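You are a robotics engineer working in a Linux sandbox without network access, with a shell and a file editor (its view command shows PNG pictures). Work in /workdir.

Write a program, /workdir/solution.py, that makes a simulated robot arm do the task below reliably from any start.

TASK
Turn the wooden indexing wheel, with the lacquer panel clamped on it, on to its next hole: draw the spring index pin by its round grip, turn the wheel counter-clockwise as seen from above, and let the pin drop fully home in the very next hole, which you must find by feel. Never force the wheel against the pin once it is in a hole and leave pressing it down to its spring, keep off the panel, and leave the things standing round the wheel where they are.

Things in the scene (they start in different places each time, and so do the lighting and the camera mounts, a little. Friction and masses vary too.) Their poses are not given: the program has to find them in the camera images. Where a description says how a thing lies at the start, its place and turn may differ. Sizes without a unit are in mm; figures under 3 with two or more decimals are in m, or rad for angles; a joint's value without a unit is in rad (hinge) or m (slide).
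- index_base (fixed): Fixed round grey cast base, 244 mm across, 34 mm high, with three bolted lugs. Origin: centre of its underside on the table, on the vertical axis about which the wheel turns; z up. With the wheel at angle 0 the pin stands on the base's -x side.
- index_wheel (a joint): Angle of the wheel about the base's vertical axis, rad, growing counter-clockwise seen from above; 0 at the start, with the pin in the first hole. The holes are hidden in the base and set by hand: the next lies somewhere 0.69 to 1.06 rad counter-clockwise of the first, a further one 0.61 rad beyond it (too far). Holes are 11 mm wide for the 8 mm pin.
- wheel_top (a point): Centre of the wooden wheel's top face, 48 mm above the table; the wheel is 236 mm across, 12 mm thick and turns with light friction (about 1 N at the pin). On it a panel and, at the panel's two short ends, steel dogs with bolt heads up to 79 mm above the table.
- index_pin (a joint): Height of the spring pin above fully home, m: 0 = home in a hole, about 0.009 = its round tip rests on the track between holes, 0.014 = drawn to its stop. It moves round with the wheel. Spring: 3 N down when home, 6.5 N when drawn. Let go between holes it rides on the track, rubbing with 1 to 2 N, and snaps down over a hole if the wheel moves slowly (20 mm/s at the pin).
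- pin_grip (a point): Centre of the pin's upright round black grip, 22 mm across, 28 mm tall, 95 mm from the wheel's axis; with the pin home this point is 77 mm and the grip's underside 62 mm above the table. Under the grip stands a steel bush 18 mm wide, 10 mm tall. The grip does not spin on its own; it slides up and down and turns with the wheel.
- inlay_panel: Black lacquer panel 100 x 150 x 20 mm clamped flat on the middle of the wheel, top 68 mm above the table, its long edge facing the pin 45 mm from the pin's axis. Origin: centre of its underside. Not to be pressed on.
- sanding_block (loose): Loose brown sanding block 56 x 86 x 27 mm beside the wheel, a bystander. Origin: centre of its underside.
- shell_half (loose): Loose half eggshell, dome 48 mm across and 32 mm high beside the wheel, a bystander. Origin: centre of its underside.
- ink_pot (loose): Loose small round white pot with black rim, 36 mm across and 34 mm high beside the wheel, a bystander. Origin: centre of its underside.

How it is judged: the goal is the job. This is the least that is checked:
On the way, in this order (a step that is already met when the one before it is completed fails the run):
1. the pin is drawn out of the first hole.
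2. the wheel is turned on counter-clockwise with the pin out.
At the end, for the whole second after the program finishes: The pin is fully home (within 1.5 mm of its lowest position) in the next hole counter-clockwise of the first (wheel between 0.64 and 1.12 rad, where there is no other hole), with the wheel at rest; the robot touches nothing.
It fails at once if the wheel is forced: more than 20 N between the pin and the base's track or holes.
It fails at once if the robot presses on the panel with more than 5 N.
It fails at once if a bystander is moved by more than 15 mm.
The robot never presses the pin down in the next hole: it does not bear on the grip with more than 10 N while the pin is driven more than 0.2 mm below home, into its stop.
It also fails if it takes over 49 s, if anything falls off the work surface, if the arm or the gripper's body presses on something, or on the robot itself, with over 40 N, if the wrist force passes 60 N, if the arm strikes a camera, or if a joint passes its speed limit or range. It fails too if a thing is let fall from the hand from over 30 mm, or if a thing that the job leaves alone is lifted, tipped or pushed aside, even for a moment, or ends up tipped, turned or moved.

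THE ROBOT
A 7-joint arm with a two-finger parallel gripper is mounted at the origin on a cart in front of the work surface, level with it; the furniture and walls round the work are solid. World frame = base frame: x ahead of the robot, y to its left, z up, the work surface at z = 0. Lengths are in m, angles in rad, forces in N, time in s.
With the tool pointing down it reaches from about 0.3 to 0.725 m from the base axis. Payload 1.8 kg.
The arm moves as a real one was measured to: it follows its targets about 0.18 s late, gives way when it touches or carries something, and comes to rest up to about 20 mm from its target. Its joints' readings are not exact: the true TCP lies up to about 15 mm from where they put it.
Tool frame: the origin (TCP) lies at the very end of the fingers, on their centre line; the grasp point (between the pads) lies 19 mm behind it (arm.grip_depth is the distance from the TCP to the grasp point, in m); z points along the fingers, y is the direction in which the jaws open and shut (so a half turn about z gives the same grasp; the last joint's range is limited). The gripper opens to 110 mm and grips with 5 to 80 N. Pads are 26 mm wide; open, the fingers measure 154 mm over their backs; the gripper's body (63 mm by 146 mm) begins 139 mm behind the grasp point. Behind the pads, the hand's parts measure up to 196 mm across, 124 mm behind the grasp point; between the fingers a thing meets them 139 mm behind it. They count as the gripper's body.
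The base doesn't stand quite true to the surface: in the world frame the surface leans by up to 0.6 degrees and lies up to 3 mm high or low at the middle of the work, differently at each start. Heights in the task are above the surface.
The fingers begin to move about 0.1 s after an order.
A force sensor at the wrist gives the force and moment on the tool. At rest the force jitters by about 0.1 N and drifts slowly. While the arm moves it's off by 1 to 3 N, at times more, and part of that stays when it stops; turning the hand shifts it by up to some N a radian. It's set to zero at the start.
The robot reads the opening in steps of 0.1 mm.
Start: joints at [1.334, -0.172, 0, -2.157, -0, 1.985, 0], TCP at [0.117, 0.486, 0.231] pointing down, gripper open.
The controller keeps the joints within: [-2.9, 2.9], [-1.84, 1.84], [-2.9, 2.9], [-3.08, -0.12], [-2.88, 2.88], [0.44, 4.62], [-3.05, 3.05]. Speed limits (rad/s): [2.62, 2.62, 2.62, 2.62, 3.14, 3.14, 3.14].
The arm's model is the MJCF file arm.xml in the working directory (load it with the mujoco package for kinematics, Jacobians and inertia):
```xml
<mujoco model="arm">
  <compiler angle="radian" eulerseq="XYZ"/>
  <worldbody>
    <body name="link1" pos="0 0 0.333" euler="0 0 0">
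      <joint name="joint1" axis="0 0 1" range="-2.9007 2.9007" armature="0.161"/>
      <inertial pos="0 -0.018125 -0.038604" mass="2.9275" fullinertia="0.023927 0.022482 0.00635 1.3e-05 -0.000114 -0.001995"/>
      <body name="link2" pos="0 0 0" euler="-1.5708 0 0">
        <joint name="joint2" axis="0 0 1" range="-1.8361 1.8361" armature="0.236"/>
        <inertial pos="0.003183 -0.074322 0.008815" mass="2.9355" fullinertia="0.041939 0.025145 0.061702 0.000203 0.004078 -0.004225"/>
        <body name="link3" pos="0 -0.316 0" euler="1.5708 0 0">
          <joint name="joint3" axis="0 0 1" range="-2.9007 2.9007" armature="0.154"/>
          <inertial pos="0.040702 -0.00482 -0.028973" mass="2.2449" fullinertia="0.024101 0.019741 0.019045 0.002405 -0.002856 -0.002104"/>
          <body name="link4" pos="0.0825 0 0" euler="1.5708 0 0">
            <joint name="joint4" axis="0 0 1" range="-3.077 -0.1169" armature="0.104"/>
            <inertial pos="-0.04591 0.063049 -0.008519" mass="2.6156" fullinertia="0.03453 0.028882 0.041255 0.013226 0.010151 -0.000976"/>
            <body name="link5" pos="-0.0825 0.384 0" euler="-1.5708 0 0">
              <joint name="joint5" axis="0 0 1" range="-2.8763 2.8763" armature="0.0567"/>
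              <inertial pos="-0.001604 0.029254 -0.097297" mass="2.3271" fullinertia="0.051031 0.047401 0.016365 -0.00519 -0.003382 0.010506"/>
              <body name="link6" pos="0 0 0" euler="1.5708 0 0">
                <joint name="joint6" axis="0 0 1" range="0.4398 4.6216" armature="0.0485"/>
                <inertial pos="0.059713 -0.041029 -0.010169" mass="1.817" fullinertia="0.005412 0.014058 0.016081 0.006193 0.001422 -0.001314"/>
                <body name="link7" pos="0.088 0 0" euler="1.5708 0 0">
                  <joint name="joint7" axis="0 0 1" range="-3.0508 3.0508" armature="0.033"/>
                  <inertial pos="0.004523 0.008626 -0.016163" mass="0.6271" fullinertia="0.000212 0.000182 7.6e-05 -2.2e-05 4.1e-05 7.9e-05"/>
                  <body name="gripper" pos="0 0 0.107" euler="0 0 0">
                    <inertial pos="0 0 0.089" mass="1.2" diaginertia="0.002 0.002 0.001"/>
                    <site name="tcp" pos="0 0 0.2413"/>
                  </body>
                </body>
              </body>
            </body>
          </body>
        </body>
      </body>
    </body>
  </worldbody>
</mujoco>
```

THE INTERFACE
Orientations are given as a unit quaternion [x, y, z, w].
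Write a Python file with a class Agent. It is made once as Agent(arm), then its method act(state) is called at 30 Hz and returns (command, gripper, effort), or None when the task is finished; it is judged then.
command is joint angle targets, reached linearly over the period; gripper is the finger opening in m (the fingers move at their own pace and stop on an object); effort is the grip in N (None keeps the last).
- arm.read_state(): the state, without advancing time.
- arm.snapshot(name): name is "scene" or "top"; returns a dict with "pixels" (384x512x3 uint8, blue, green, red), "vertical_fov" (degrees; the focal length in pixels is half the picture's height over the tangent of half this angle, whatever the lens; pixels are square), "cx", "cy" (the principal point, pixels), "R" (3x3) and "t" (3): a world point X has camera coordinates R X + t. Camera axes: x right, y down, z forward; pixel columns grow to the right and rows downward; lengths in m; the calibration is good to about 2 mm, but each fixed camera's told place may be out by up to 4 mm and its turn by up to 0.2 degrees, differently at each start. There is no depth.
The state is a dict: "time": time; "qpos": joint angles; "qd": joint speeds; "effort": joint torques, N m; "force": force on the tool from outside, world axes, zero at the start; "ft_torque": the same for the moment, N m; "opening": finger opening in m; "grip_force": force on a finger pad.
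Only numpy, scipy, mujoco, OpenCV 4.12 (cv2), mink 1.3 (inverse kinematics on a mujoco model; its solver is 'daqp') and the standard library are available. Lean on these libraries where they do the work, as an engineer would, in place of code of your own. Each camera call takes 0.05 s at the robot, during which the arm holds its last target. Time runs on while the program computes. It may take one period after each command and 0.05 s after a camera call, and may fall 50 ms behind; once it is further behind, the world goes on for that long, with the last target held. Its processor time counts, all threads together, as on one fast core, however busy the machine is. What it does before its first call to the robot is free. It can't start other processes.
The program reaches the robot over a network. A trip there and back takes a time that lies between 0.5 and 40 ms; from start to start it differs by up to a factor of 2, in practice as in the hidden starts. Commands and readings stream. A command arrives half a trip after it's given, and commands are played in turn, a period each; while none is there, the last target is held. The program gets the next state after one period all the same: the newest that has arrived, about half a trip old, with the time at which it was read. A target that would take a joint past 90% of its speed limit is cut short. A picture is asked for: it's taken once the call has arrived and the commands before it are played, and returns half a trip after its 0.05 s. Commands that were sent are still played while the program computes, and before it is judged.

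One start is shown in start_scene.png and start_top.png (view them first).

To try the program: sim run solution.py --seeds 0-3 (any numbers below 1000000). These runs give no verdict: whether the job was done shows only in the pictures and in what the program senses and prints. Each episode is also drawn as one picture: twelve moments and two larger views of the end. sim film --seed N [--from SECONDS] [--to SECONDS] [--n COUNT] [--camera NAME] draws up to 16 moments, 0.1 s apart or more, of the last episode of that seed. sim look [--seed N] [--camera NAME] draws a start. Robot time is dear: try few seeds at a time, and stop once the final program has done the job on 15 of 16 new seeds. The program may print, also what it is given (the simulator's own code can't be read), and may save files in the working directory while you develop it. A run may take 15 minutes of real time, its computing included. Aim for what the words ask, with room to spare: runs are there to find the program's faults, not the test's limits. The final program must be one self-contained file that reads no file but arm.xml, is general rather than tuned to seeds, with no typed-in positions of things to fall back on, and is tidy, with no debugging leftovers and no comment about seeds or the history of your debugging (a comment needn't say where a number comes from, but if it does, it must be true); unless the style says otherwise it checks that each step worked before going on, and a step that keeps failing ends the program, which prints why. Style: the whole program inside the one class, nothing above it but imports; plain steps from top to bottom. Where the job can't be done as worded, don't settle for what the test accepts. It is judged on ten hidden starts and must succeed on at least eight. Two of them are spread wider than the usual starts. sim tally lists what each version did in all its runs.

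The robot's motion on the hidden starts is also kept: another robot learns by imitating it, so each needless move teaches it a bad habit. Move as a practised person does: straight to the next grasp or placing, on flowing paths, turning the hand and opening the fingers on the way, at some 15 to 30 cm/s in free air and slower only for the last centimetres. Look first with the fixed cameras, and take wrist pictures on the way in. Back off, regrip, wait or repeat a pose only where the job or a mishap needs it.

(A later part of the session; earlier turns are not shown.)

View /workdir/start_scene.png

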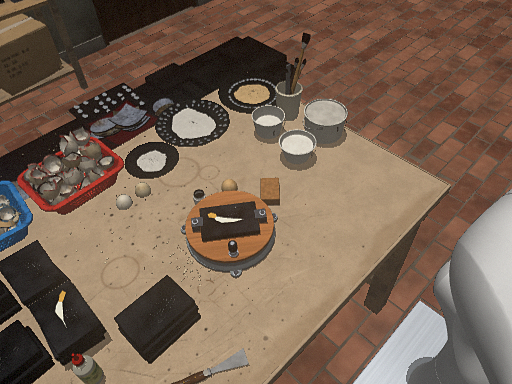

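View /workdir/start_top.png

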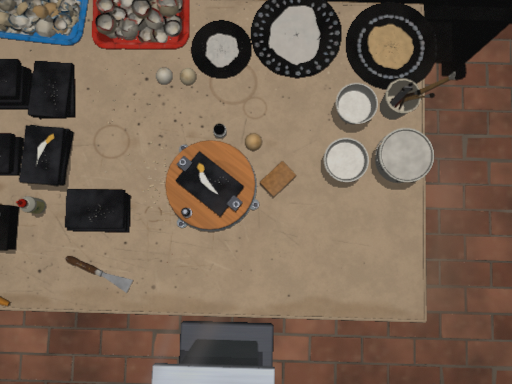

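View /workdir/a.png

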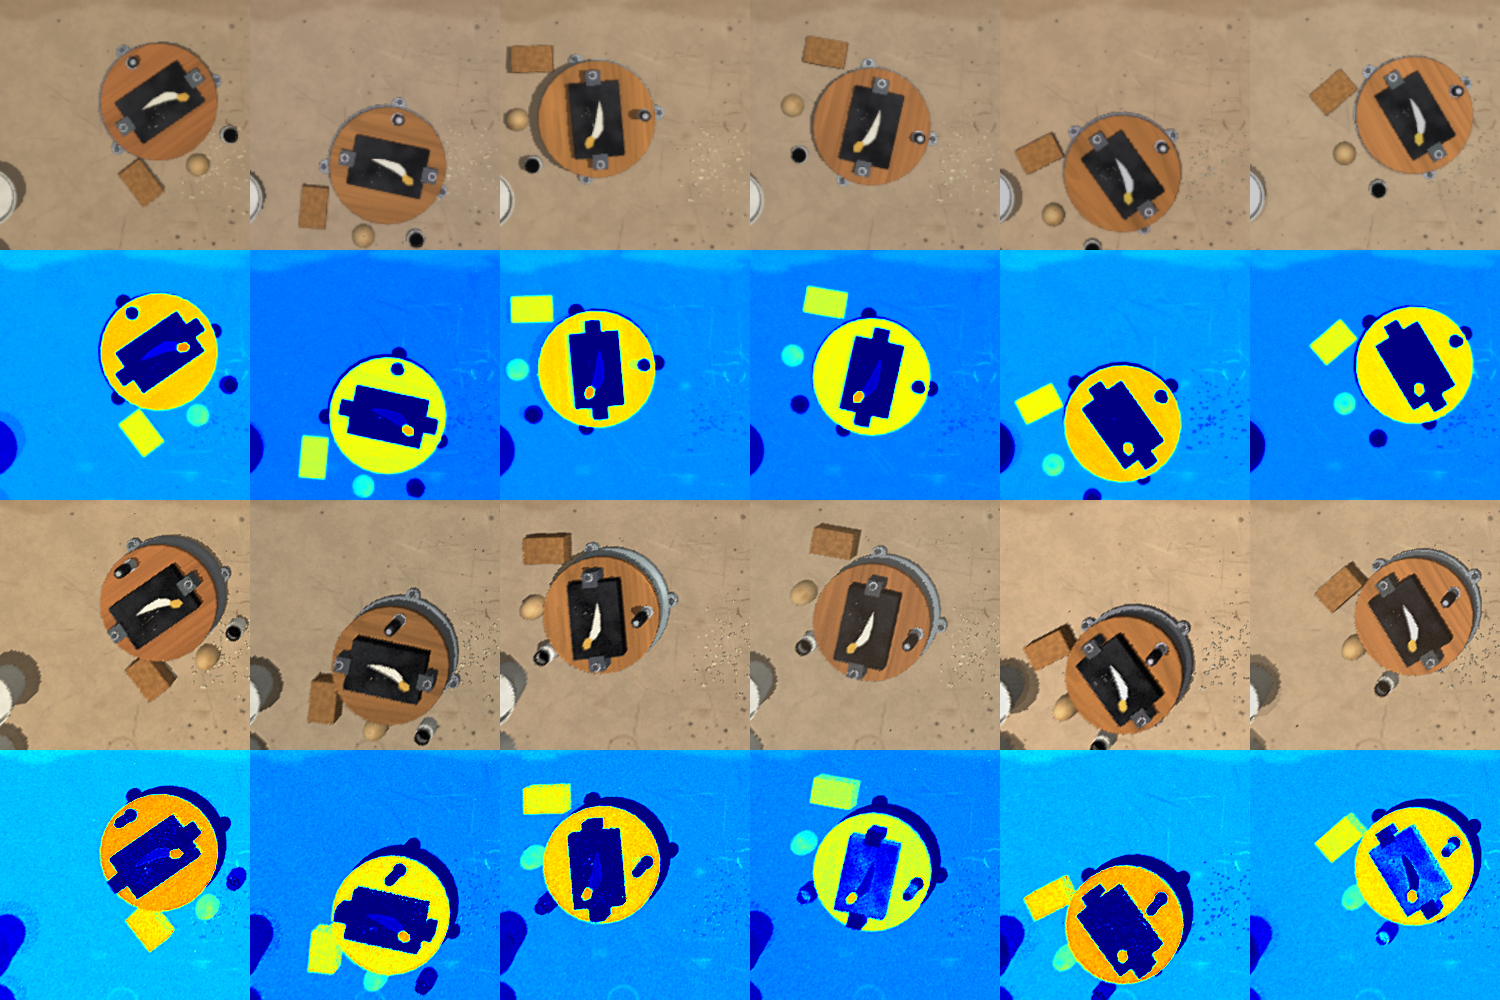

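```bash
cd /workdir; cat > base.py <<'E'
import cv2
import mink
import mujoco
import numpy as np
from scipy.optimize import least_squares
from scipy.spatial.transform import Rotation


class Agent:
    DT = 1 / 30
    WHEEL_R, WHEEL_Z = 0.118, 0.048
    PIN_R, GRIP_Z = 0.095, 0.077

    def __init__(self, arm):
        self.arm = arm
        cv2.setNumThreads(1)
        self.model = mujoco.MjModel.from_xml_path("arm.xml")
        self.data = mujoco.MjData(self.model)
        self.config = mink.Configuration(self.model)
        self.tool = mink.FrameTask("tcp", "site", position_cost=1.0, orientation_cost=0.5)
        self.posture = mink.PostureTask(self.model, cost=[0, 0, 0.05, 0, 0, 0, 0])
        self.posture.set_target(np.zeros(7))
        self.limits = [mink.ConfigurationLimit(self.model)]
        self.steps = self.job()
        self.log = []; self.pics = []

    def act(self, state):
        self.state = state
        r = next(self.steps, None)
        if r is not None:
            self.log.append(dict(state, cmd=r[0], grip=r[1], tcp=self.fk(state['qpos'])[0], ctcp=self.fk(r[0])[0], tag=getattr(self,'tag','')))
        else:
            import pickle,time
            n=f"data/r{time.time_ns()}.pkl"; print(n)
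            pickle.dump(dict(log=self.log,pics=self.pics,info=getattr(self,'info',None)),open(n,'wb'))
        return r

    def fk(self, q):
        self.data.qpos[:] = q
        mujoco.mj_kinematics(self.model, self.data)
        return self.data.site_xpos[0].copy(), self.data.site_xmat[0].reshape(3, 3).copy()

    def ik(self, pos, yaw):
        rot = Rotation.from_euler("xz", [np.pi, yaw]).as_matrix()
        self.tool.set_target(mink.SE3.from_rotation_and_translation(mink.SO3.from_matrix(rot), np.asarray(pos)))
        for _ in range(3):
            v = mink.solve_ik(self.config, [self.tool, self.posture], 1.0, "daqp", damping=1e-6, limits=self.limits)
            self.config.integrate_inplace(v, 1.0)
        return self.config.q.copy()

    @staticmethod
    def project(cam, pts):
        focal = cam["pixels"].shape[0] / 2 / np.tan(np.radians(cam["vertical_fov"]) / 2)
        p = pts @ np.asarray(cam["R"]).T + cam["t"]
        return focal * p[..., :2] / p[..., 2:] + [cam["cx"], cam["cy"]]

    def sample(self, cam, image, xy, z):
        pts = np.dstack([xy, np.full(xy.shape[:2], z)])
        return cv2.remap(image, self.project(cam, pts).astype(np.float32), None, cv2.INTER_LINEAR)

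    @staticmethod
    def unit(a):
        return np.stack([np.cos(a), np.sin(a)], axis=-1)

    @staticmethod
    def warmth(cam):
        b, _, r = cv2.split(cam["pixels"].astype(np.float32))
        return (r - b) / (r + b + 20)

    def rough_centre(self, cam):
        cell = 0.004
        grid = np.dstack(np.meshgrid(np.arange(0.15, 1.0, cell), np.arange(-0.55, 0.55, cell), indexing="ij"))
        plan = self.sample(cam, self.warmth(cam), grid, self.WHEEL_Z)
        r = np.hypot(*np.mgrid[-36:37, -36:37]) * cell
        wood, rest = (r > 0.095) & (r < 0.115), (r < 0.045) | ((r > 0.122) & (r < 0.14))
        score = cv2.filter2D(plan, -1, (wood / wood.sum() - rest / rest.sum()).astype(np.float32))
        return grid[np.unravel_index(score.argmax(), score.shape)], score.max()

    def fit_rim(self, cam, centre):
        warm = self.warmth(cam)
        rays = self.unit(np.linspace(0, 2 * np.pi, 120, endpoint=False))
        radii = self.WHEEL_R + np.arange(-0.016, 0.016, 0.0005)
        for _ in range(2):
            prof = self.sample(cam, warm, centre + rays[:, None] * radii[:, None], self.WHEEL_Z)
            fall = -np.gradient(cv2.GaussianBlur(prof, (13, 1), 2.5), axis=1)
            rim = centre + rays * radii[fall.argmax(axis=1), None]
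            fit = least_squares(lambda c: np.linalg.norm(rim - c[:2], axis=1) - c[2], [*centre,self.WHEEL_R], loss="cauchy", f_scale=0.001, x_scale=0.01)
            centre = fit.x[:2]
        return centre, np.mean(np.abs(fit.fun) < 0.002), fit.x[2]

    def find_pin(self, cam, centre):
        warm = self.warmth(cam)
        ang = np.arange(0, 2 * np.pi, 0.005)
        def ring(r, da, z):
            return self.sample(cam, warm, (centre + r * self.unit(ang + da))[None], z)[0]
        score = np.zeros(len(ang))
        for da in (-0.5, -0.35, -0.22, 0.22, 0.35, 0.5):
            score += ring(self.PIN_R, da, self.WHEEL_Z) / 6
        score += ring(0.07, 0, self.WHEEL_Z) * 0
        for da in (-0.06, 0, 0.06):
            score -= ring(self.PIN_R, da, self.GRIP_Z) / 3
        for da in (-np.pi / 2, np.pi / 2):
            score -= ring(0.09, da, 0.07) / 2
        return ang[score.argmax()], score.max()

    def pin_blob(self, cam, centre, a):
        p = centre + self.PIN_R * self.unit(a)
        warm = self.warmth(cam)
        off = np.dstack(np.mgrid[-20:21, -20:21]) * 0.001
        for _ in range(3):
            w = self.sample(cam, warm, p + off, 0.072)
            r = np.linalg.norm(off, axis=2)
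            m = np.clip(1 - w / np.median(w[(r > 0.016) & (r < 0.02)]), 0, 1) * (r < 0.018)
            m = np.clip((m-0.2)/0.6,0,1)
            p = p + (off * m[..., None]).sum((0, 1)) / m.sum()
        return p
E
cat > t1.py <<'E'
import pickle,glob,time,numpy as np
from base import Agent
A=Agent(None)
np.set_printoptions(precision=4,suppress=True)
for f in sorted(glob.glob('data/g*.pkl')):
    d=pickle.load(open(f,'rb')); t=time.time()
    c,s=A.rough_centre(d['top']); print(c,s)
    for k in ('top','scene'):
        cc,q,r=A.fit_rim(d[k],c); a,s=A.find_pin(d[k],cc); p=A.pin_blob(d[k],cc,a)-cc
        print('   ',k,cc,round(q,2),round(r,4),round(a,3),round(s,2),np.arctan2(p[1],p[0])%(2*np.pi),np.linalg.norm(p))
    print(time.time()-t)
print(A.fk(d['state']['qpos']))
E
python t1.py
```

```text
Traceback (most recent call last):
  File "/workdir/t1.py", line 3, in <module>
    A=Agent(None)
  File "/workdir/base.py", line 24, in __init__
    self.steps = self.job()
                 ^^^^^^^^
AttributeError: 'Agent' object has no attribute 'job'
```

```bash
cd /workdir; sed -i 's/^A=Agent(None)/Agent.job=lambda s:None\nA=Agent(None)/' t1.py; python t1.py
```

```text
[0.502 0.018] 0.28190428
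    top [0.5026 0.0171] 1.0 0.1166 3.735 0.47 3.768090436115146 0.09406631403829813
    scene [0.5042 0.0175] 0.91 0.1174 3.9 0.42 3.8296224907029837 0.09407102408810725
0.024850845336914062
[ 0.63  -0.026] 0.26569653
    top [ 0.6302 -0.0258] 1.0 0.1165 2.905 0.43 2.9506628541193303 0.09584729378604212
    scene [ 0.6291 -0.0187] 0.85 0.1188 2.985 0.52 2.9428038358265947 0.09289366325638078
0.022649526596069336
[ 0.538 -0.106] 0.28583413
    top [ 0.5374 -0.1076] 1.0 0.1168 1.66 0.46 1.6747257740649646 0.09327469289160847
    scene [ 0.5281 -0.0972] 0.95 0.1173 1.635 0.53 1.669799606043878 0.09401739086681528
0.020622968673706055
[ 0.554 -0.058] 0.2669077
    top [ 0.5524 -0.0576] 1.0 0.117 1.36 0.43 1.3617695659229754 0.09334690579071414
    scene [ 0.5426 -0.0562] 0.96 0.1181 1.25 0.26 1.2518860844838 0.09074093261807659
0.018857717514038086
[ 0.646 -0.054] 0.29382554
    top [ 0.6462 -0.0558] 1.0 0.1163 2.205 0.46 2.2139469250808492 0.09390186905946195
    scene [ 0.6482 -0.0518] 0.91 0.1179 2.215 0.47 2.2040814858888704 0.09663699808752794
0.01828312873840332
[0.53 0.03] 0.28391406
    top [0.5294 0.028 ] 1.0 0.1166 2.105 0.46 2.1144059239977766 0.09266445322396018
    scene [0.5316 0.0279] 0.98 0.1183 2.07 0.27 2.102869650751747 0.09386619465136663
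0.01807403564453125
(array([0.1173, 0.4862, 0.23  ]), array([[ 0.2346,  0.9721, -0.0005],
       [ 0.9721, -0.2346, -0.0019],
       [-0.0019, -0.    , -1.    ]]))
```

```bash
cd /workdir; cat > e1_tail.py <<'E'

    def snap(self):
        self.pics.append(dict({n:self.arm.snapshot(n) for n in ("scene","top")}, state=self.arm.read_state()))

    def line(self, goal, T, grip):
        p0=self.pose.copy(); n=int(T/self.DT)
        for i in range(1,n+1):
            s=i/n; s=s**3*(10-15*s+6*s*s)
            self.pose=p0+(np.array(goal)-p0)*s
            yield self.ik(self.pose[:3],self.pose[3]),grip,20

    def job(self):
        self.snap(); top,scene=self.pics[0]['top'],self.pics[0]['scene']
        c,_=self.rough_centre(top); c1=self.fit_rim(top,c)[0]; c2=self.fit_rim(scene,c1)[0]
        a=self.find_pin(top,c1)[0]; p=self.pin_blob(top,c1,a)-c1; a=np.arctan2(p[1],p[0])%(2*np.pi)
        c=(c1+c2)/2; pin=c+self.PIN_R*self.unit(a); self.info=dict(c1=c1,c2=c2,a=a)
        self.config.update(self.state['qpos']); p,R=self.fk(self.state['qpos'])
        self.pose=np.r_[p,np.arctan2(R[1,0],R[0,0])]
        yaw=a if a<1.6 else a-np.pi
        yield from self.line([*pin,0.125,yaw],3.0,0.06)
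        yield from self.line(self.pose,1.0,0.06)
        self.snap()
        # free-air trials
        self.tag='up'
        yield from self.line(self.pose+[0,0,0.012,0],0.6,0.06)
        yield from self.line(self.pose,1.0,0.06)
        self.tag='arc'
        for i in range(120):
            b=i/120*0.7
            self.pose=np.r_[c+self.PIN_R*self.unit(a+b),self.pose[2],yaw+b]
            yield self.ik(self.pose[:3],self.pose[3]),0.06,20
        yield from self.line(self.pose,1.0,0.06)
        self.snap()
E
cat base.py e1_tail.py > e1.py; sim run e1.py --seeds 0-2
```

```text
seed 0: ran (12.3 s)
  peaks (forces smoothed over 0.04 s; joint_speed as a share of its limit): {'wrist_N': 0.93, 'joint_speed': 0.35}
  printed:
    data/r1799216972912863121.pkl
seed 1: ran (12.27 s)
  peaks (forces smoothed over 0.04 s; joint_speed as a share of its limit): {'wrist_N': 0.85, 'joint_speed': 0.41}
  printed:
    data/r1799216972567551084.pkl
seed 2: ran (12.29 s)
  peaks (forces smoothed over 0.04 s; joint_speed as a share of its limit): {'wrist_N': 0.91, 'joint_speed': 0.38}
  printed:
    data/r1799216972864443227.pkl
seed 0 drawn, picture: /workdir/pics/film_9_0.png
seed 1 drawn, picture: /workdir/pics/film_9_1.png
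seed 2 drawn, picture: /workdir/pics/film_9_2.png
3 run
```

```bash
cd /workdir; python -c "import matplotlib; print(matplotlib.__version__)"; cat > v3.py <<'E'
import pickle,glob,sys,cv2,numpy as np
from base import Agent
Agent.job=lambda s:None
A=Agent(None)
rows=[]
for f in sorted(glob.glob('data/r*.pkl'))[-3:]:
    d=pickle.load(open(f,'rb')); r=[]
    for P,k in ((d['pics'][1],'scene'),(d['pics'][2],'scene'),(d['pics'][1],'top')):
        c=P[k]; p,R=A.fk(P['state']['qpos']); u,v=A.project(c,p+[0,0,.04]).astype(int)
        im=cv2.resize(c['pixels'][v-60:v+60,u-60:u+60],None,fx=4,fy=4,interpolation=cv2.INTER_CUBIC)
        for s in(-1,1):
            q=(A.project(c,p+s*R[:,1]*P['state']['opening']/2)-[u-60,v-60]+.5)*4
            cv2.circle(im,tuple(q.astype(int)),2,(0,0,255),-1)
        r.append(im)
    rows.append(np.hstack(r))
cv2.imwrite('a.png',np.vstack(rows))
np.set_printoptions(precision=1,suppress=True,linewidth=200)
for l in d['log'][::6]: print(round(l['time'],2),l['tag'],l['ctcp']*1e3,(l['tcp']-l['ctcp'])*1e3,(l['qpos']-l['cmd'])*1e3,l['force'])
E
python v3.py
```

View /workdir/a.png

View /workdir/pics/film_9_0.png

```text
0.0  [117.3 486.1 230. ] [-0.  0.  0.] [-0.   1.9  0.   2.5  0.  -2.5  0. ] [0. 0. 0.]
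0.33  [119.2 484.3 229.6] [-1.9  1.9  0.4] [ 4.5  5.9  0.   7.8  0.  -3.9  4.6] [-0.   0.1  0.1]
0.53  [128.1 475.3 227.5] [-10.8  10.6   2.2] [ 26.4  24.1  -0.   31.9   0.  -10.4  27.1] [-0.2  0.1 -0.3]
0.72  [147.4 456.1 223. ] [-25.2  25.5   3.3] [ 64.1  60.6   0.   74.2  -0.  -23.5  73.2] [-1.6 -0.4  0.1]
0.93  [178.  425.4 215.8] [-37.7  40.4   3.7] [103.8  99.5  -0.1 116.8   0.  -42.3 116. ] [-0.9  0.3 -1.3]
1.12  [219.3 384.2 206.2] [-48.   52.9   7.1] [146.7 111.6  -1.7 135.8   0.  -57.9 158.7] [-0.8  1.6 -0. ]
1.32  [268.8 334.6 194.6] [-56.1  62.3  10.9] [189.   90.5  -4.8 122.    0.  -65.4 199. ] [-1.9  1.  -0.5]
1.52  [323.5 279.8 181.9] [-61.7  66.8  13.2] [217.3  39.5  -7.7  79.1   0.  -70.9 225.2] [-1.3  1.7  0.5]
1.73  [379.5 223.8 168.8] [-64.5  66.5  14.2] [219.6 -28.3  -9.5  17.5   0.  -71.9 226.4] [ 1.4  1.9 -0.9]
1.93  [432.9 170.4 156.3] [-66.   60.5  17.2] [ 195.4 -104.5  -10.3  -53.8    0.   -64.8  202.1] [2.2 0.7 0.6]
2.12  [480.  123.2 145.3] [-66.6  50.9  14.7] [ 156.4 -153.2  -10.5 -121.7   -0.   -37.5  163.3] [-1.4  0.1  0.5]
2.33  [517.9  85.3 136.5] [-60.4  41.   12.1] [ 115.7 -155.3  -10.5 -144.     0.   -17.5  122.5] [0.4 1.4 1. ]
2.52  [544.8  58.5 130.2] [-48.2  29.4   8.4] [  78.5 -125.5  -10.5 -128.9   -0.    -6.6   85.2] [-1.3 -0.9 -0.2]
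2.73  [560.4  42.9 126.6] [-34.1  17.    3.4] [ 47.5 -82.7 -10.5 -94.    0.   -2.7  54. ] [ 1.3  0.6 -1.8]
2.92  [566.5  36.8 125.2] [-20.3   6.4  -1.1] [ 24.8 -41.6 -10.5 -54.9   0.   -0.8  31.1] [ 1.6 -0.6 -0.3]
3.12  [567.2  36.1 125. ] [-11.1   0.6  -3.7] [ 13.3 -14.7 -10.5 -27.    0.   -0.6  18.9] [ 0.4  0.  -0.4]
3.33  [567.2  36.1 125. ] [-8.3  0.1 -4. ] [ 12.1  -7.8 -10.5 -18.9   0.   -0.6  17.4] [ 0.3 -0.3 -0.1]
3.52  [567.2  36.1 125. ] [-7.9  0.2 -3.7] [ 12.1  -7.8 -10.5 -18.1   0.   -0.6  17.3] [ 0.   0.2 -0.1]
3.73  [567.2  36.1 125. ] [-7.9  0.2 -3.7] [ 12.1  -7.8 -10.5 -18.1  -0.   -0.6  17.3] [-0.5  0.   0. ]
3.92  [567.2  36.1 125. ] [-7.9  0.2 -3.6] [ 12.1  -7.8 -10.5 -18.1   0.   -0.6  17.3] [-0.3  0.  -0.1]
4.12 up [567.2  36.1 125. ] [-7.9  0.2 -3.7] [ 12.1  -7.8 -10.5 -18.1   0.   -0.5  17.3] [-0.2  0.1  0. ]
4.46 up [567.2  36.1 128.6] [-7.9  0.2 -7.2] [ 12.1  -3.3 -10.5 -22.    0.    7.9  17.3] [-0.1  0.1 -0. ]
4.66 up [567.2  36.1 135.4] [ -6.3   0.3 -12.7] [ 12.1   5.  -10.5 -26.9   0.   24.   17.3] [-0.  -0.3 -0.2]
4.86 up [567.2  36.1 137. ] [ -1.8   0.6 -10.4] [ 12.1   6.9 -10.5 -19.8   0.   27.9  17.3] [ 0.3 -0.4 -0.1]
5.06 up [567.2  36.1 137. ] [ 0.8  0.8 -8.1] [ 12.1   6.9 -10.5 -14.7   0.   27.8  17.3] [-0.  -0.1 -0.2]
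5.26 up [567.2  36.1 137. ] [ 0.9  0.8 -8. ] [ 12.1   6.9 -10.5 -14.6   0.   27.9  17.3] [-0.1 -0.1  0. ]
5.46 up [567.2  36.1 137. ] [ 0.9  0.8 -8. ] [ 12.1   6.9 -10.5 -14.6   0.   27.9  17.3] [-0.2 -0.2 -0. ]
5.66 up [567.2  36.1 137. ] [ 0.9  0.7 -8. ] [ 12.1   6.9 -10.5 -14.6   0.   27.9  17.3] [ 0.1  0.  -0.1]
5.86 arc [567.2  36.1 137. ] [ 0.9  0.8 -8. ] [ 12.1   6.9 -10.5 -14.6   0.   27.9  17.3] [-0.   0.1  0. ]
6.06 arc [563.9  36.7 137. ] [ 4.2  0.1 -8. ] [ 10.7  15.9 -10.5  -2.6   0.   24.9  47.9] [0.  0.1 0. ]
6.26 arc [560.6  37.2 137. ] [ 7.4 -0.4 -8. ] [  9.3  25.1 -10.5   9.4   0.   21.8  55.6] [-0.5 -0.3  0.1]
6.46 arc [557.3  37.6 137. ] [10.2 -0.7 -8.1] [  8.2  34.3 -10.3  21.5   0.   17.7  56.3] [-0.2 -0.1 -0.3]
6.66 arc [554.   37.9 137. ] [12.9 -0.6 -8.2] [ 7.3 43.1 -9.5 33.2 -0.  13.3 56.6] [0.7 0.2 0. ]
6.86 arc [550.7  38.1 137. ] [13.9 -0.5 -8.1] [ 6.6 47.2 -8.8 38.7  0.  10.5 56.7] [ 0.2 -0.2  0.5]
7.06 arc [547.4  38.1 137. ] [13.4 -0.5 -8. ] [ 6.1 47.4 -8.3 39.6  0.   7.9 56.8] [-0.2 -0.1  0.3]
7.26 arc [544.   38.1 137. ] [12.7 -0.4 -7.7] [ 5.8 46.9 -7.9 39.7 -0.   5.3 56.9] [-0.2  0.5 -0.3]
7.46 arc [540.7  37.9 137. ] [12.1 -0.4 -7.6] [ 5.7 46.7 -7.7 40.   0.   2.7 57.1] [-0.2  0.7  0.1]
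7.66 arc [537.4  37.6 137. ] [11.4 -0.3 -7.4] [ 5.8 46.7 -7.6 40.3  0.   0.3 57.2] [-0.4 -0.1 -0.1]
7.86 arc [534.1  37.2 137. ] [10.8 -0.2 -7.3] [ 6.1 46.7 -7.6 40.7  0.  -2.1 57.5] [0.3 0.1 0.6]
8.06 arc [530.8  36.7 137. ] [10.2  0.1 -7.2] [ 6.7 46.6 -7.6 41.   0.  -4.4 58. ] [-0.1  0.4 -0.4]
8.26 arc [527.6  36.  137. ] [ 9.6  0.5 -7.1] [ 7.4 46.5 -7.6 41.3  0.  -6.6 58.5] [ 0.4 -0.3  0. ]
8.46 arc [524.3  35.3 137. ] [ 9.  1. -7.] [ 8.4 46.4 -7.6 41.5 -0.  -8.7 59.2] [-0.6  0.2  0.3]
8.66 arc [521.1  34.4 137. ] [ 8.4  1.6 -6.9] [  9.7  46.3  -7.6  41.7   0.  -10.8  60.1] [-0.1 -1.  -0.7]
8.86 arc [517.9  33.4 137. ] [ 7.8  2.3 -6.8] [ 11.1  46.2  -7.6  41.9   0.  -12.8  61.1] [-0.7  0.  -0.9]
9.06 arc [514.8  32.3 137. ] [ 7.2  3.2 -6.7] [ 12.9  46.   -7.6  41.9   0.  -14.6  62.2] [-0.9 -0.4  0.1]
9.26 arc [511.7  31.1 137. ] [ 6.6  4.  -6.6] [ 14.5  45.9  -7.6  42.   -0.  -16.4  63.3] [-0.2 -0.   0.1]
9.46 arc [508.6  29.8 137. ] [ 6.1  4.1 -6.5] [ 14.8  45.6  -7.6  42.   -0.  -18.1  63.6] [-0.4 -0.3  0.4]
9.66 arc [505.6  28.4 137. ] [ 5.6  4.1 -6.4] [ 14.9  45.5  -7.6  42.1  -0.  -19.7  63.7] [ 0.2 -0.6  0.3]
9.86 arc [503.2  27.2 137. ] [ 4.6  3.9 -6.3] [ 14.8  43.8  -7.6  40.3   0.  -21.   57.7] [-0.8 -0.2 -0. ]
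10.06 arc [503.2  27.2 137. ] [ 1.5  2.6 -6.1] [ 12.4  35.5  -7.6  30.9   0.  -21.   26.5] [-0.2  0.7 -0. ]
10.26 arc [503.2  27.2 137. ] [ 0.4  2.3 -5.8] [ 12.   31.8  -7.6  27.4  -0.  -21.   20. ] [-0.6  0.1 -0.1]
10.46 arc [503.2  27.2 137. ] [ 0.3  2.3 -5.8] [ 12.   31.6  -7.6  27.1   0.  -21.   19.2] [-0.3 -0.   0.1]
10.66 arc [503.2  27.2 137. ] [ 0.3  2.3 -5.8] [ 12.   31.6  -7.6  27.    0.  -21.   19. ] [-0.1 -0.1  0.1]
Traceback (most recent call last):
  File "<string>", line 1, in <module>
    import matplotlib; print(matplotlib.__version__)
    ^^^^^^^^^^^^^^^^^
ModuleNotFoundError: No module named 'matplotlib'
```

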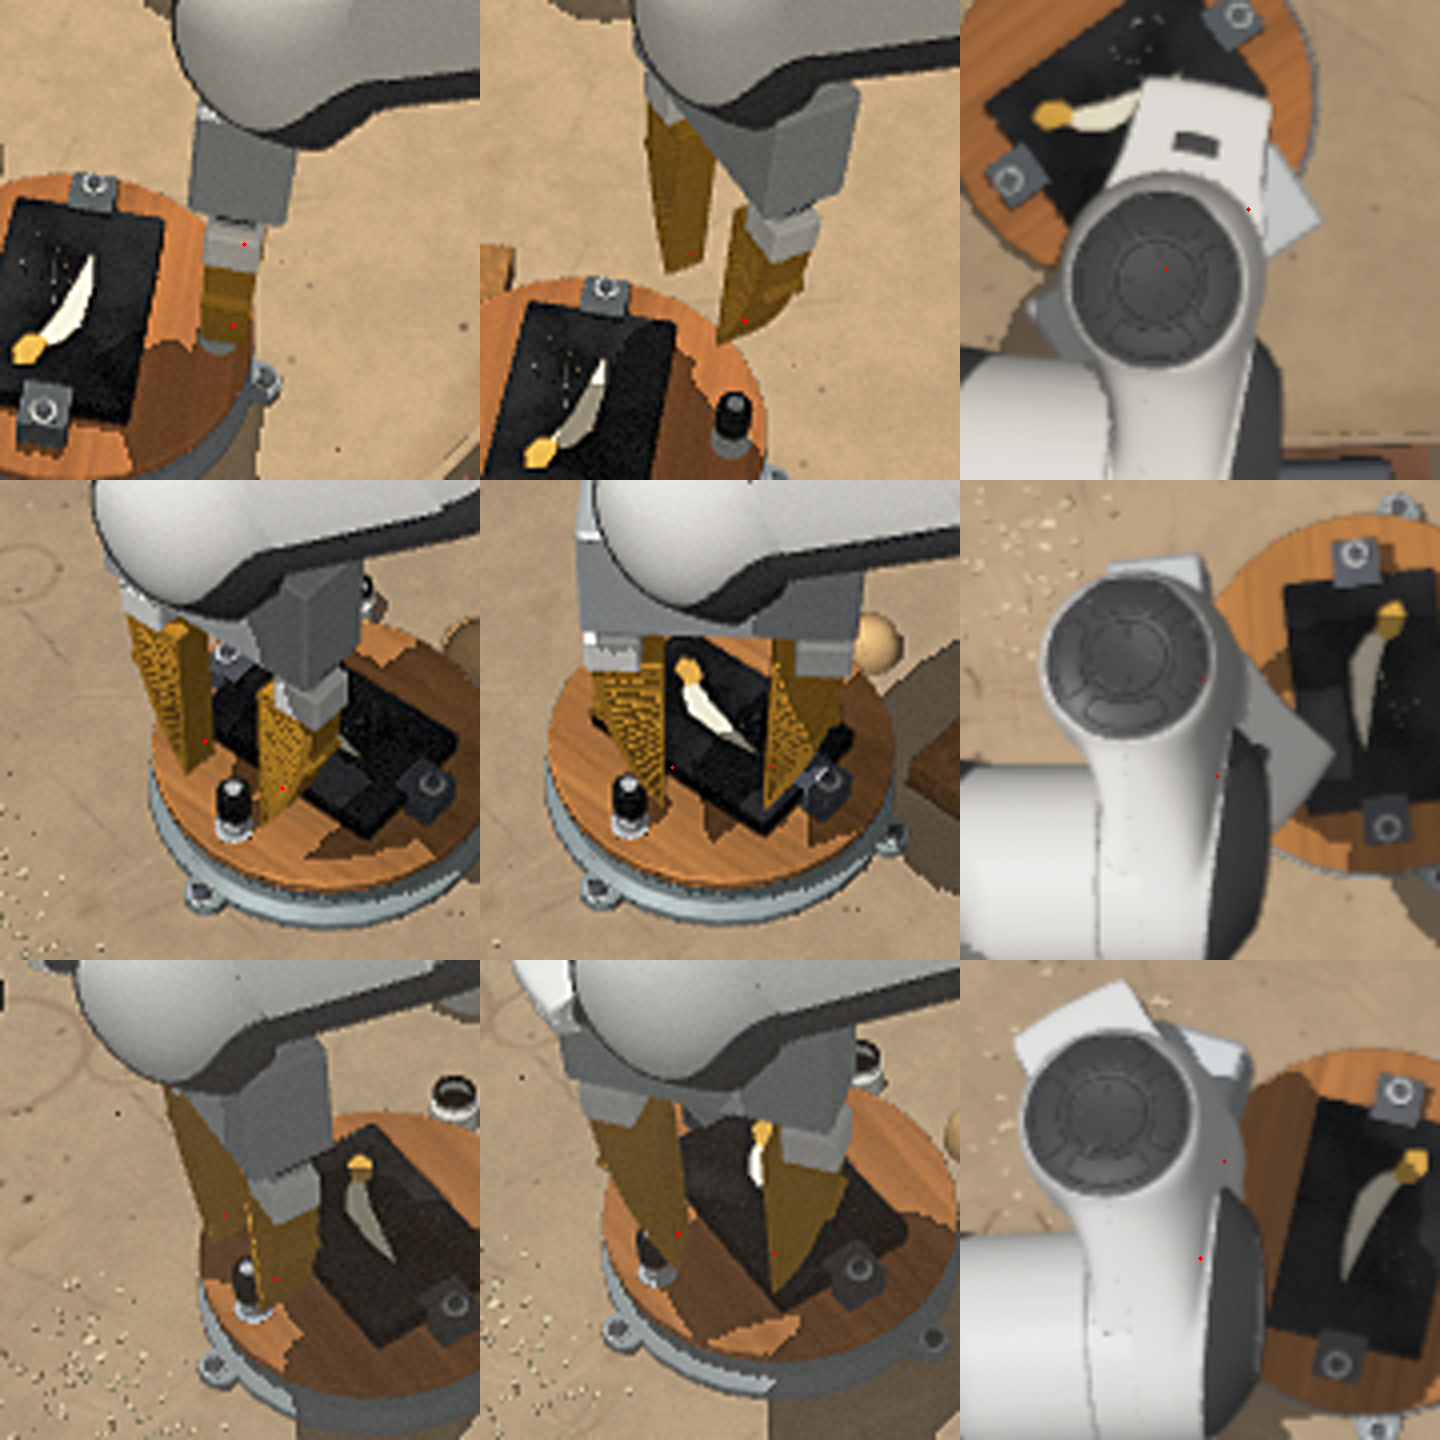

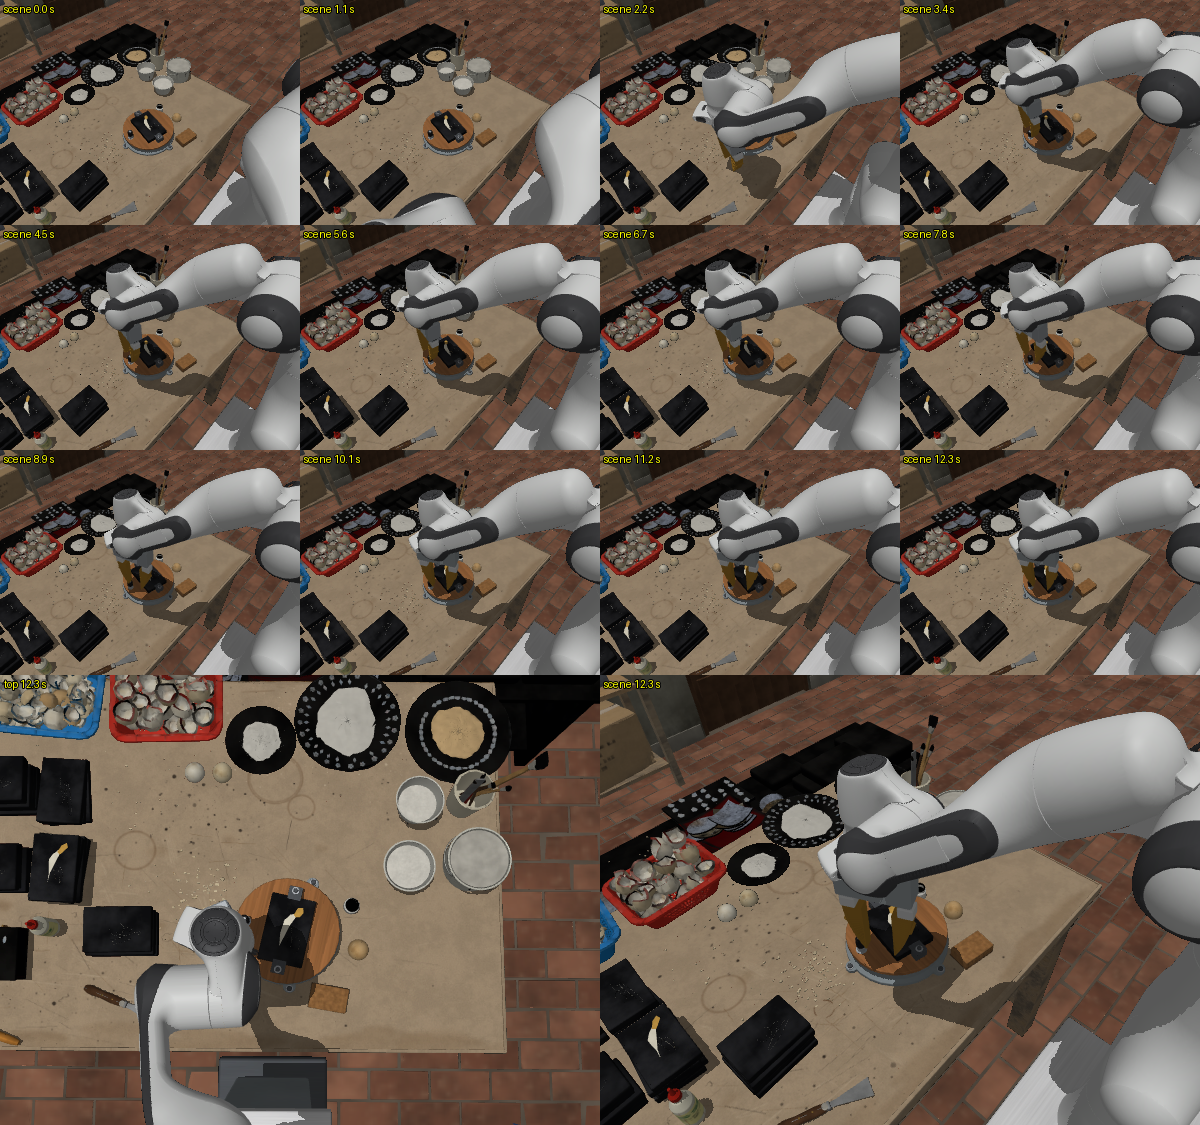

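```bash
cd /workdir; cat > id.py <<'E'
import pickle,glob,numpy as np,mujoco
np.set_printoptions(precision=3,suppress=True,linewidth=200)
m=mujoco.MjModel.from_xml_path('arm.xml'); D=mujoco.MjData(m)
for f in sorted(glob.glob('data/r*.pkl'))[-3:]:
    L=pickle.load(open(f,'rb'))['log']
    g=lambda k:np.array([l[k] for l in L]); q,qd,c,e,t=g('qpos'),g('qd'),g('cmd'),g('effort'),g('time')
    G=[]
    for a in q: D.qpos[:]=a; mujoco.mj_forward(m,D); G.append(D.qfrc_bias.copy())
    e=e-np.array(G); qdd=np.gradient(qd,axis=0)*30
    print(f,np.diff(t)[:8])
    for j in range(7):
        best=None
        for dl in np.arange(0,5,.25):
            cc=np.interp(np.arange(len(t))-dl,np.arange(len(t)),c[:,j])
            k=(np.abs(qd[:,j])>0.015); k[:5]=0
            if k.sum()<10: continue
            X=np.c_[np.sign(qd[:,j]),qd[:,j],qdd[:,j],np.ones(len(t))][k]; y=(cc-q[:,j])[k]
            w,*_=np.linalg.lstsq(X,y,rcond=None); r=np.std(X@w-y)
            X2=np.c_[cc-q[:,j],qd[:,j],np.ones(len(t))][5:]; w2=np.linalg.lstsq(X2,e[5:,j],rcond=None)[0]; r2=np.std(X2@w2-e[5:,j])
            if best is None or r2<best[0]: best=(round(r2,3),dl,w2,w,round(r,4))
        print(j+1,best)
for l,ee in list(zip(L,e))[95:215:3]: print(round(l['time'],2),l['cmd']-l['qpos'],ee,l['ft_torque'])
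E
python id.py
```

```text
data/r1799216972567551084.pkl [0.158 0.033 0.033 0.033 0.033 0.033 0.033 0.033]
1 (np.float64(0.221), np.float64(0.0), array([40.063, -8.696, -0.122]), array([ 0.008,  0.216,  0.023, -0.008]), np.float64(0.0016))
2 (np.float64(0.206), np.float64(1.75), array([ 46.459, -10.252,  -0.633]), array([ 0.022,  0.223,  0.027, -0.011]), np.float64(0.0019))
3 (np.float64(0.228), np.float64(4.75), array([150.679,  46.859,  -1.301]), array([-0.009,  0.583,  0.052,  0.009]), np.float64(0.0013))
4 (np.float64(0.289), np.float64(4.75), array([44.75 , -5.351,  0.779]), array([0.019, 0.143, 0.011, 0.002]), np.float64(0.0048))
5 None
6 (np.float64(0.197), np.float64(4.75), array([24.348, -0.907,  0.269]), array([0.015, 0.025, 0.022, 0.015]), np.float64(0.007))
7 (np.float64(0.058), np.float64(4.25), array([15.772, -1.035, -0.123]), array([ 0.011,  0.062,  0.003, -0.011]), np.float64(0.0028))
data/r1799216972864443227.pkl [0.15  0.033 0.033 0.033 0.033 0.033 0.033 0.033]
1 (np.float64(0.164), np.float64(0.0), array([37.811, -8.605, -0.385]), array([ 0.007,  0.22 ,  0.025, -0.007]), np.float64(0.0016))
2 (np.float64(0.262), np.float64(1.75), array([42.767, -9.111, -1.098]), array([ 0.021,  0.227,  0.027, -0.011]), np.float64(0.0019))
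3 (np.float64(0.214), np.float64(0.0), array([116.923,  58.415,  -1.095]), array([ 0.   , -0.363,  0.05 , -0.   ]), np.float64(0.0013))
4 (np.float64(0.238), np.float64(4.75), array([55.076, -7.624,  0.736]), array([ 0.016,  0.148,  0.01 , -0.004]), np.float64(0.0022))
5 None
6 (np.float64(0.274), np.float64(4.75), array([26.075, -0.846,  0.122]), array([0.012, 0.057, 0.026, 0.012]), np.float64(0.007))
7 (np.float64(0.052), np.float64(3.0), array([24.687, -3.855, -0.044]), array([0.016, 0.159, 0.001, 0.001]), np.float64(0.0018))
data/r1799216972912863121.pkl [0.158 0.033 0.033 0.033 0.033 0.033 0.033 0.033]
1 (np.float64(0.192), np.float64(2.25), array([100.169, -15.149,   0.447]), array([ 0.006,  0.153,  0.012, -0.006]), np.float64(0.0007))
2 (np.float64(0.315), np.float64(2.0), array([ 47.991, -10.035,  -1.223]), array([ 0.021,  0.218,  0.024, -0.012]), np.float64(0.0017))
3 (np.float64(0.311), np.float64(4.75), array([136.781,  77.591,  -0.965]), array([-0.001, -0.103,  0.03 ,  0.001]), np.float64(0.0013))
4 (np.float64(0.271), np.float64(4.75), array([42.762, -5.205,  0.86 ]), array([ 0.019,  0.138,  0.008, -0.005]), np.float64(0.0032))
5 None
6 (np.float64(0.253), np.float64(4.75), array([25.605, -0.865,  0.191]), array([0.01 , 0.079, 0.023, 0.01 ]), np.float64(0.0065))
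7 (np.float64(0.036), np.float64(4.75), array([15.445, -1.048, -0.165]), array([ 0.01 ,  0.067,  0.003, -0.01 ]), np.float64(0.0018))
3.29 [-0.012  0.008  0.011  0.019 -0.     0.001 -0.017] [-0.681 -0.921  0.389  1.687 -0.172  0.511 -0.429] [-0.052 -0.019  0.012]
3.39 [-0.012  0.008  0.011  0.018 -0.     0.001 -0.017] [-0.672 -0.774  0.375  1.692 -0.128  0.486 -0.462] [-0.064 -0.018  0.008]
3.49 [-0.012  0.008  0.011  0.018 -0.     0.001 -0.017] [-0.68  -0.769  0.369  1.717 -0.13   0.5   -0.456] [-0.064 -0.01  -0.004]
3.59 [-0.012  0.008  0.011  0.018 -0.     0.001 -0.017] [-0.665 -0.792  0.369  1.715 -0.127  0.505 -0.472] [-0.062 -0.009 -0.   ]
3.69 [-0.012  0.008  0.011  0.018 -0.     0.001 -0.017] [-0.63  -0.783  0.388  1.707 -0.134  0.5   -0.479] [-0.053 -0.006  0.008]
3.79 [-0.012  0.008  0.01   0.018  0.     0.001 -0.017] [-0.655 -0.797  0.387  1.723 -0.112  0.486 -0.474] [-0.046  0.004 -0.004]
3.89 [-0.012  0.008  0.011  0.018 -0.     0.001 -0.017] [-0.653 -0.788  0.367  1.694 -0.13   0.511 -0.468] [-0.049 -0.006 -0.003]
3.99 [-0.012  0.008  0.011  0.018 -0.     0.001 -0.017] [-0.672 -0.8    0.383  1.691 -0.12   0.513 -0.452] [-0.058 -0.008  0.001]
4.09 [-0.012  0.008  0.011  0.018 -0.     0.001 -0.017] [-0.643 -0.809  0.379  1.718 -0.134  0.487 -0.463] [-0.062 -0.006 -0.008]
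4.33 [-0.012  0.007  0.011  0.019 -0.    -0.    -0.017] [-0.683 -0.794  0.398  1.697 -0.154  0.503 -0.439] [-0.045 -0.003 -0.007]
4.42 [-0.012  0.005  0.011  0.021 -0.    -0.005 -0.017] [-0.675 -0.862  0.394  1.736 -0.146  0.489 -0.449] [-0.046 -0.008 -0.002]
4.53 [-0.012  0.     0.011  0.025 -0.    -0.014 -0.017] [-0.69  -1.148  0.395  1.91  -0.126  0.396 -0.468] [-0.057  0.007 -0.007]
4.62 [-0.012 -0.004  0.011  0.027 -0.    -0.022 -0.017] [-0.675 -1.644  0.39   1.988 -0.128  0.161 -0.473] [-0.06   0.017  0.004]
4.72 [-0.012 -0.006  0.011  0.026 -0.    -0.027 -0.017] [-0.667 -1.96   0.416  1.869 -0.135 -0.167 -0.451] [-0.049  0.014 -0.002]
4.83 [-0.012 -0.007  0.011  0.021 -0.    -0.028 -0.017] [-0.654 -2.035  0.402  1.648 -0.138 -0.412 -0.471] [-0.06   0.007  0.002]
4.92 [-0.012 -0.007  0.011  0.017 -0.    -0.028 -0.017] [-0.658 -1.911  0.39   1.444 -0.153 -0.527 -0.466] [-0.057 -0.001 -0.004]
5.03 [-0.012 -0.007  0.011  0.015 -0.    -0.028 -0.017] [-0.65  -1.941  0.401  1.506 -0.145 -0.554 -0.455] [-0.052  0.014  0.007]
5.12 [-0.012 -0.007  0.011  0.015 -0.    -0.028 -0.017] [-0.669 -2.032  0.395  1.621 -0.13  -0.519 -0.443] [-0.056  0.032 -0.005]
5.22 [-0.012 -0.007  0.011  0.015 -0.    -0.028 -0.017] [-0.63  -2.008  0.403  1.641 -0.151 -0.529 -0.453] [-0.058  0.039  0.003]
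5.33 [-0.012 -0.007  0.011  0.015  0.    -0.028 -0.017] [-0.646 -2.013  0.392  1.657 -0.14  -0.499 -0.431] [-0.064  0.027  0.002]
5.42 [-0.012 -0.007  0.011  0.015 -0.    -0.028 -0.017] [-0.661 -2.023  0.407  1.64  -0.133 -0.525 -0.45 ] [-0.054  0.031  0.015]
5.53 [-0.012 -0.007  0.011  0.015  0.    -0.028 -0.017] [-0.649 -2.031  0.403  1.641 -0.149 -0.537 -0.46 ] [-0.06   0.028  0.007]
5.62 [-0.012 -0.007  0.011  0.015 -0.    -0.028 -0.017] [-0.654 -2.015  0.399  1.629 -0.146 -0.519 -0.423] [-0.05   0.023 -0.007]
5.72 [-0.012 -0.007  0.011  0.015 -0.    -0.028 -0.017] [-0.637 -2.039  0.407  1.647 -0.125 -0.512 -0.451] [-0.061  0.04   0.004]
5.83 [-0.012 -0.007  0.011  0.015 -0.    -0.028 -0.017] [-0.661 -2.035  0.387  1.623 -0.144 -0.501 -0.446] [-0.057  0.027 -0.   ]
5.92 [-0.012 -0.01   0.011  0.011 -0.    -0.027 -0.028] [-0.652 -2.017  0.411  1.641 -0.114 -0.504 -0.466] [-0.054  0.029 -0.006]
6.03 [-0.011 -0.014  0.011  0.005  0.    -0.025 -0.044] [-0.582 -2.091  0.471  1.504 -0.135 -0.499 -0.503] [-0.054  0.035 -0.004]
6.12 [-0.01  -0.019  0.011 -0.001 -0.    -0.024 -0.052] [-0.497 -2.252  0.528  1.199 -0.134 -0.547 -0.47 ] [-0.042  0.023 -0.003]
6.22 [-0.01  -0.024  0.011 -0.007 -0.    -0.022 -0.055] [-0.336 -2.435  0.588  0.87  -0.097 -0.577 -0.45 ] [-0.06   0.03  -0.002]
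6.33 [-0.009 -0.028  0.011 -0.013 -0.    -0.021 -0.056] [-0.29  -2.631  0.662  0.604 -0.1   -0.56  -0.455] [-0.059  0.029 -0.009]
6.42 [-0.008 -0.033  0.01  -0.019  0.    -0.018 -0.056] [-0.201 -2.814  0.719  0.306 -0.072 -0.576 -0.463] [-0.057  0.036  0.004]
6.53 [-0.008 -0.037  0.01  -0.026 -0.    -0.016 -0.056] [-0.193 -2.995  0.683  0.004 -0.105 -0.559 -0.448] [-0.055  0.021 -0.006]
6.62 [-0.007 -0.042  0.01  -0.031 -0.    -0.014 -0.057] [-0.166 -3.091  0.658 -0.263 -0.105 -0.547 -0.456] [-0.062  0.016 -0.003]
6.72 [-0.007 -0.045  0.009 -0.036  0.    -0.012 -0.057] [-0.135 -3.121  0.654 -0.3   -0.105 -0.538 -0.435] [-0.064  0.002 -0.002]
6.83 [-0.007 -0.047  0.009 -0.038  0.    -0.011 -0.057] [-0.073 -3.105  0.654 -0.269 -0.1   -0.508 -0.456] [-0.067  0.02  -0.003]
6.92 [-0.006 -0.048  0.009 -0.039 -0.    -0.01  -0.057] [-0.064 -3.064  0.65  -0.191 -0.115 -0.449 -0.465] [-0.048  0.012  0.006]
7.03 [-0.006 -0.047  0.008 -0.04  -0.    -0.008 -0.057] [-0.062 -3.032  0.655 -0.183 -0.087 -0.392 -0.456] [-0.074  0.013  0.004]
7.12 [-0.006 -0.047  0.008 -0.04  -0.    -0.007 -0.057] [-0.038 -2.978  0.675 -0.179 -0.1   -0.356 -0.452] [-0.064  0.016 -0.014]
7.22 [-0.006 -0.047  0.008 -0.04  -0.    -0.006 -0.057] [-0.005 -2.947  0.633 -0.179 -0.1   -0.289 -0.429] [-0.066  0.003 -0.011]
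7.33 [-0.006 -0.047  0.008 -0.04   0.    -0.004 -0.057] [ 0.034 -2.945  0.656 -0.164 -0.112 -0.276 -0.44 ] [-0.075  0.004 -0.002]
```

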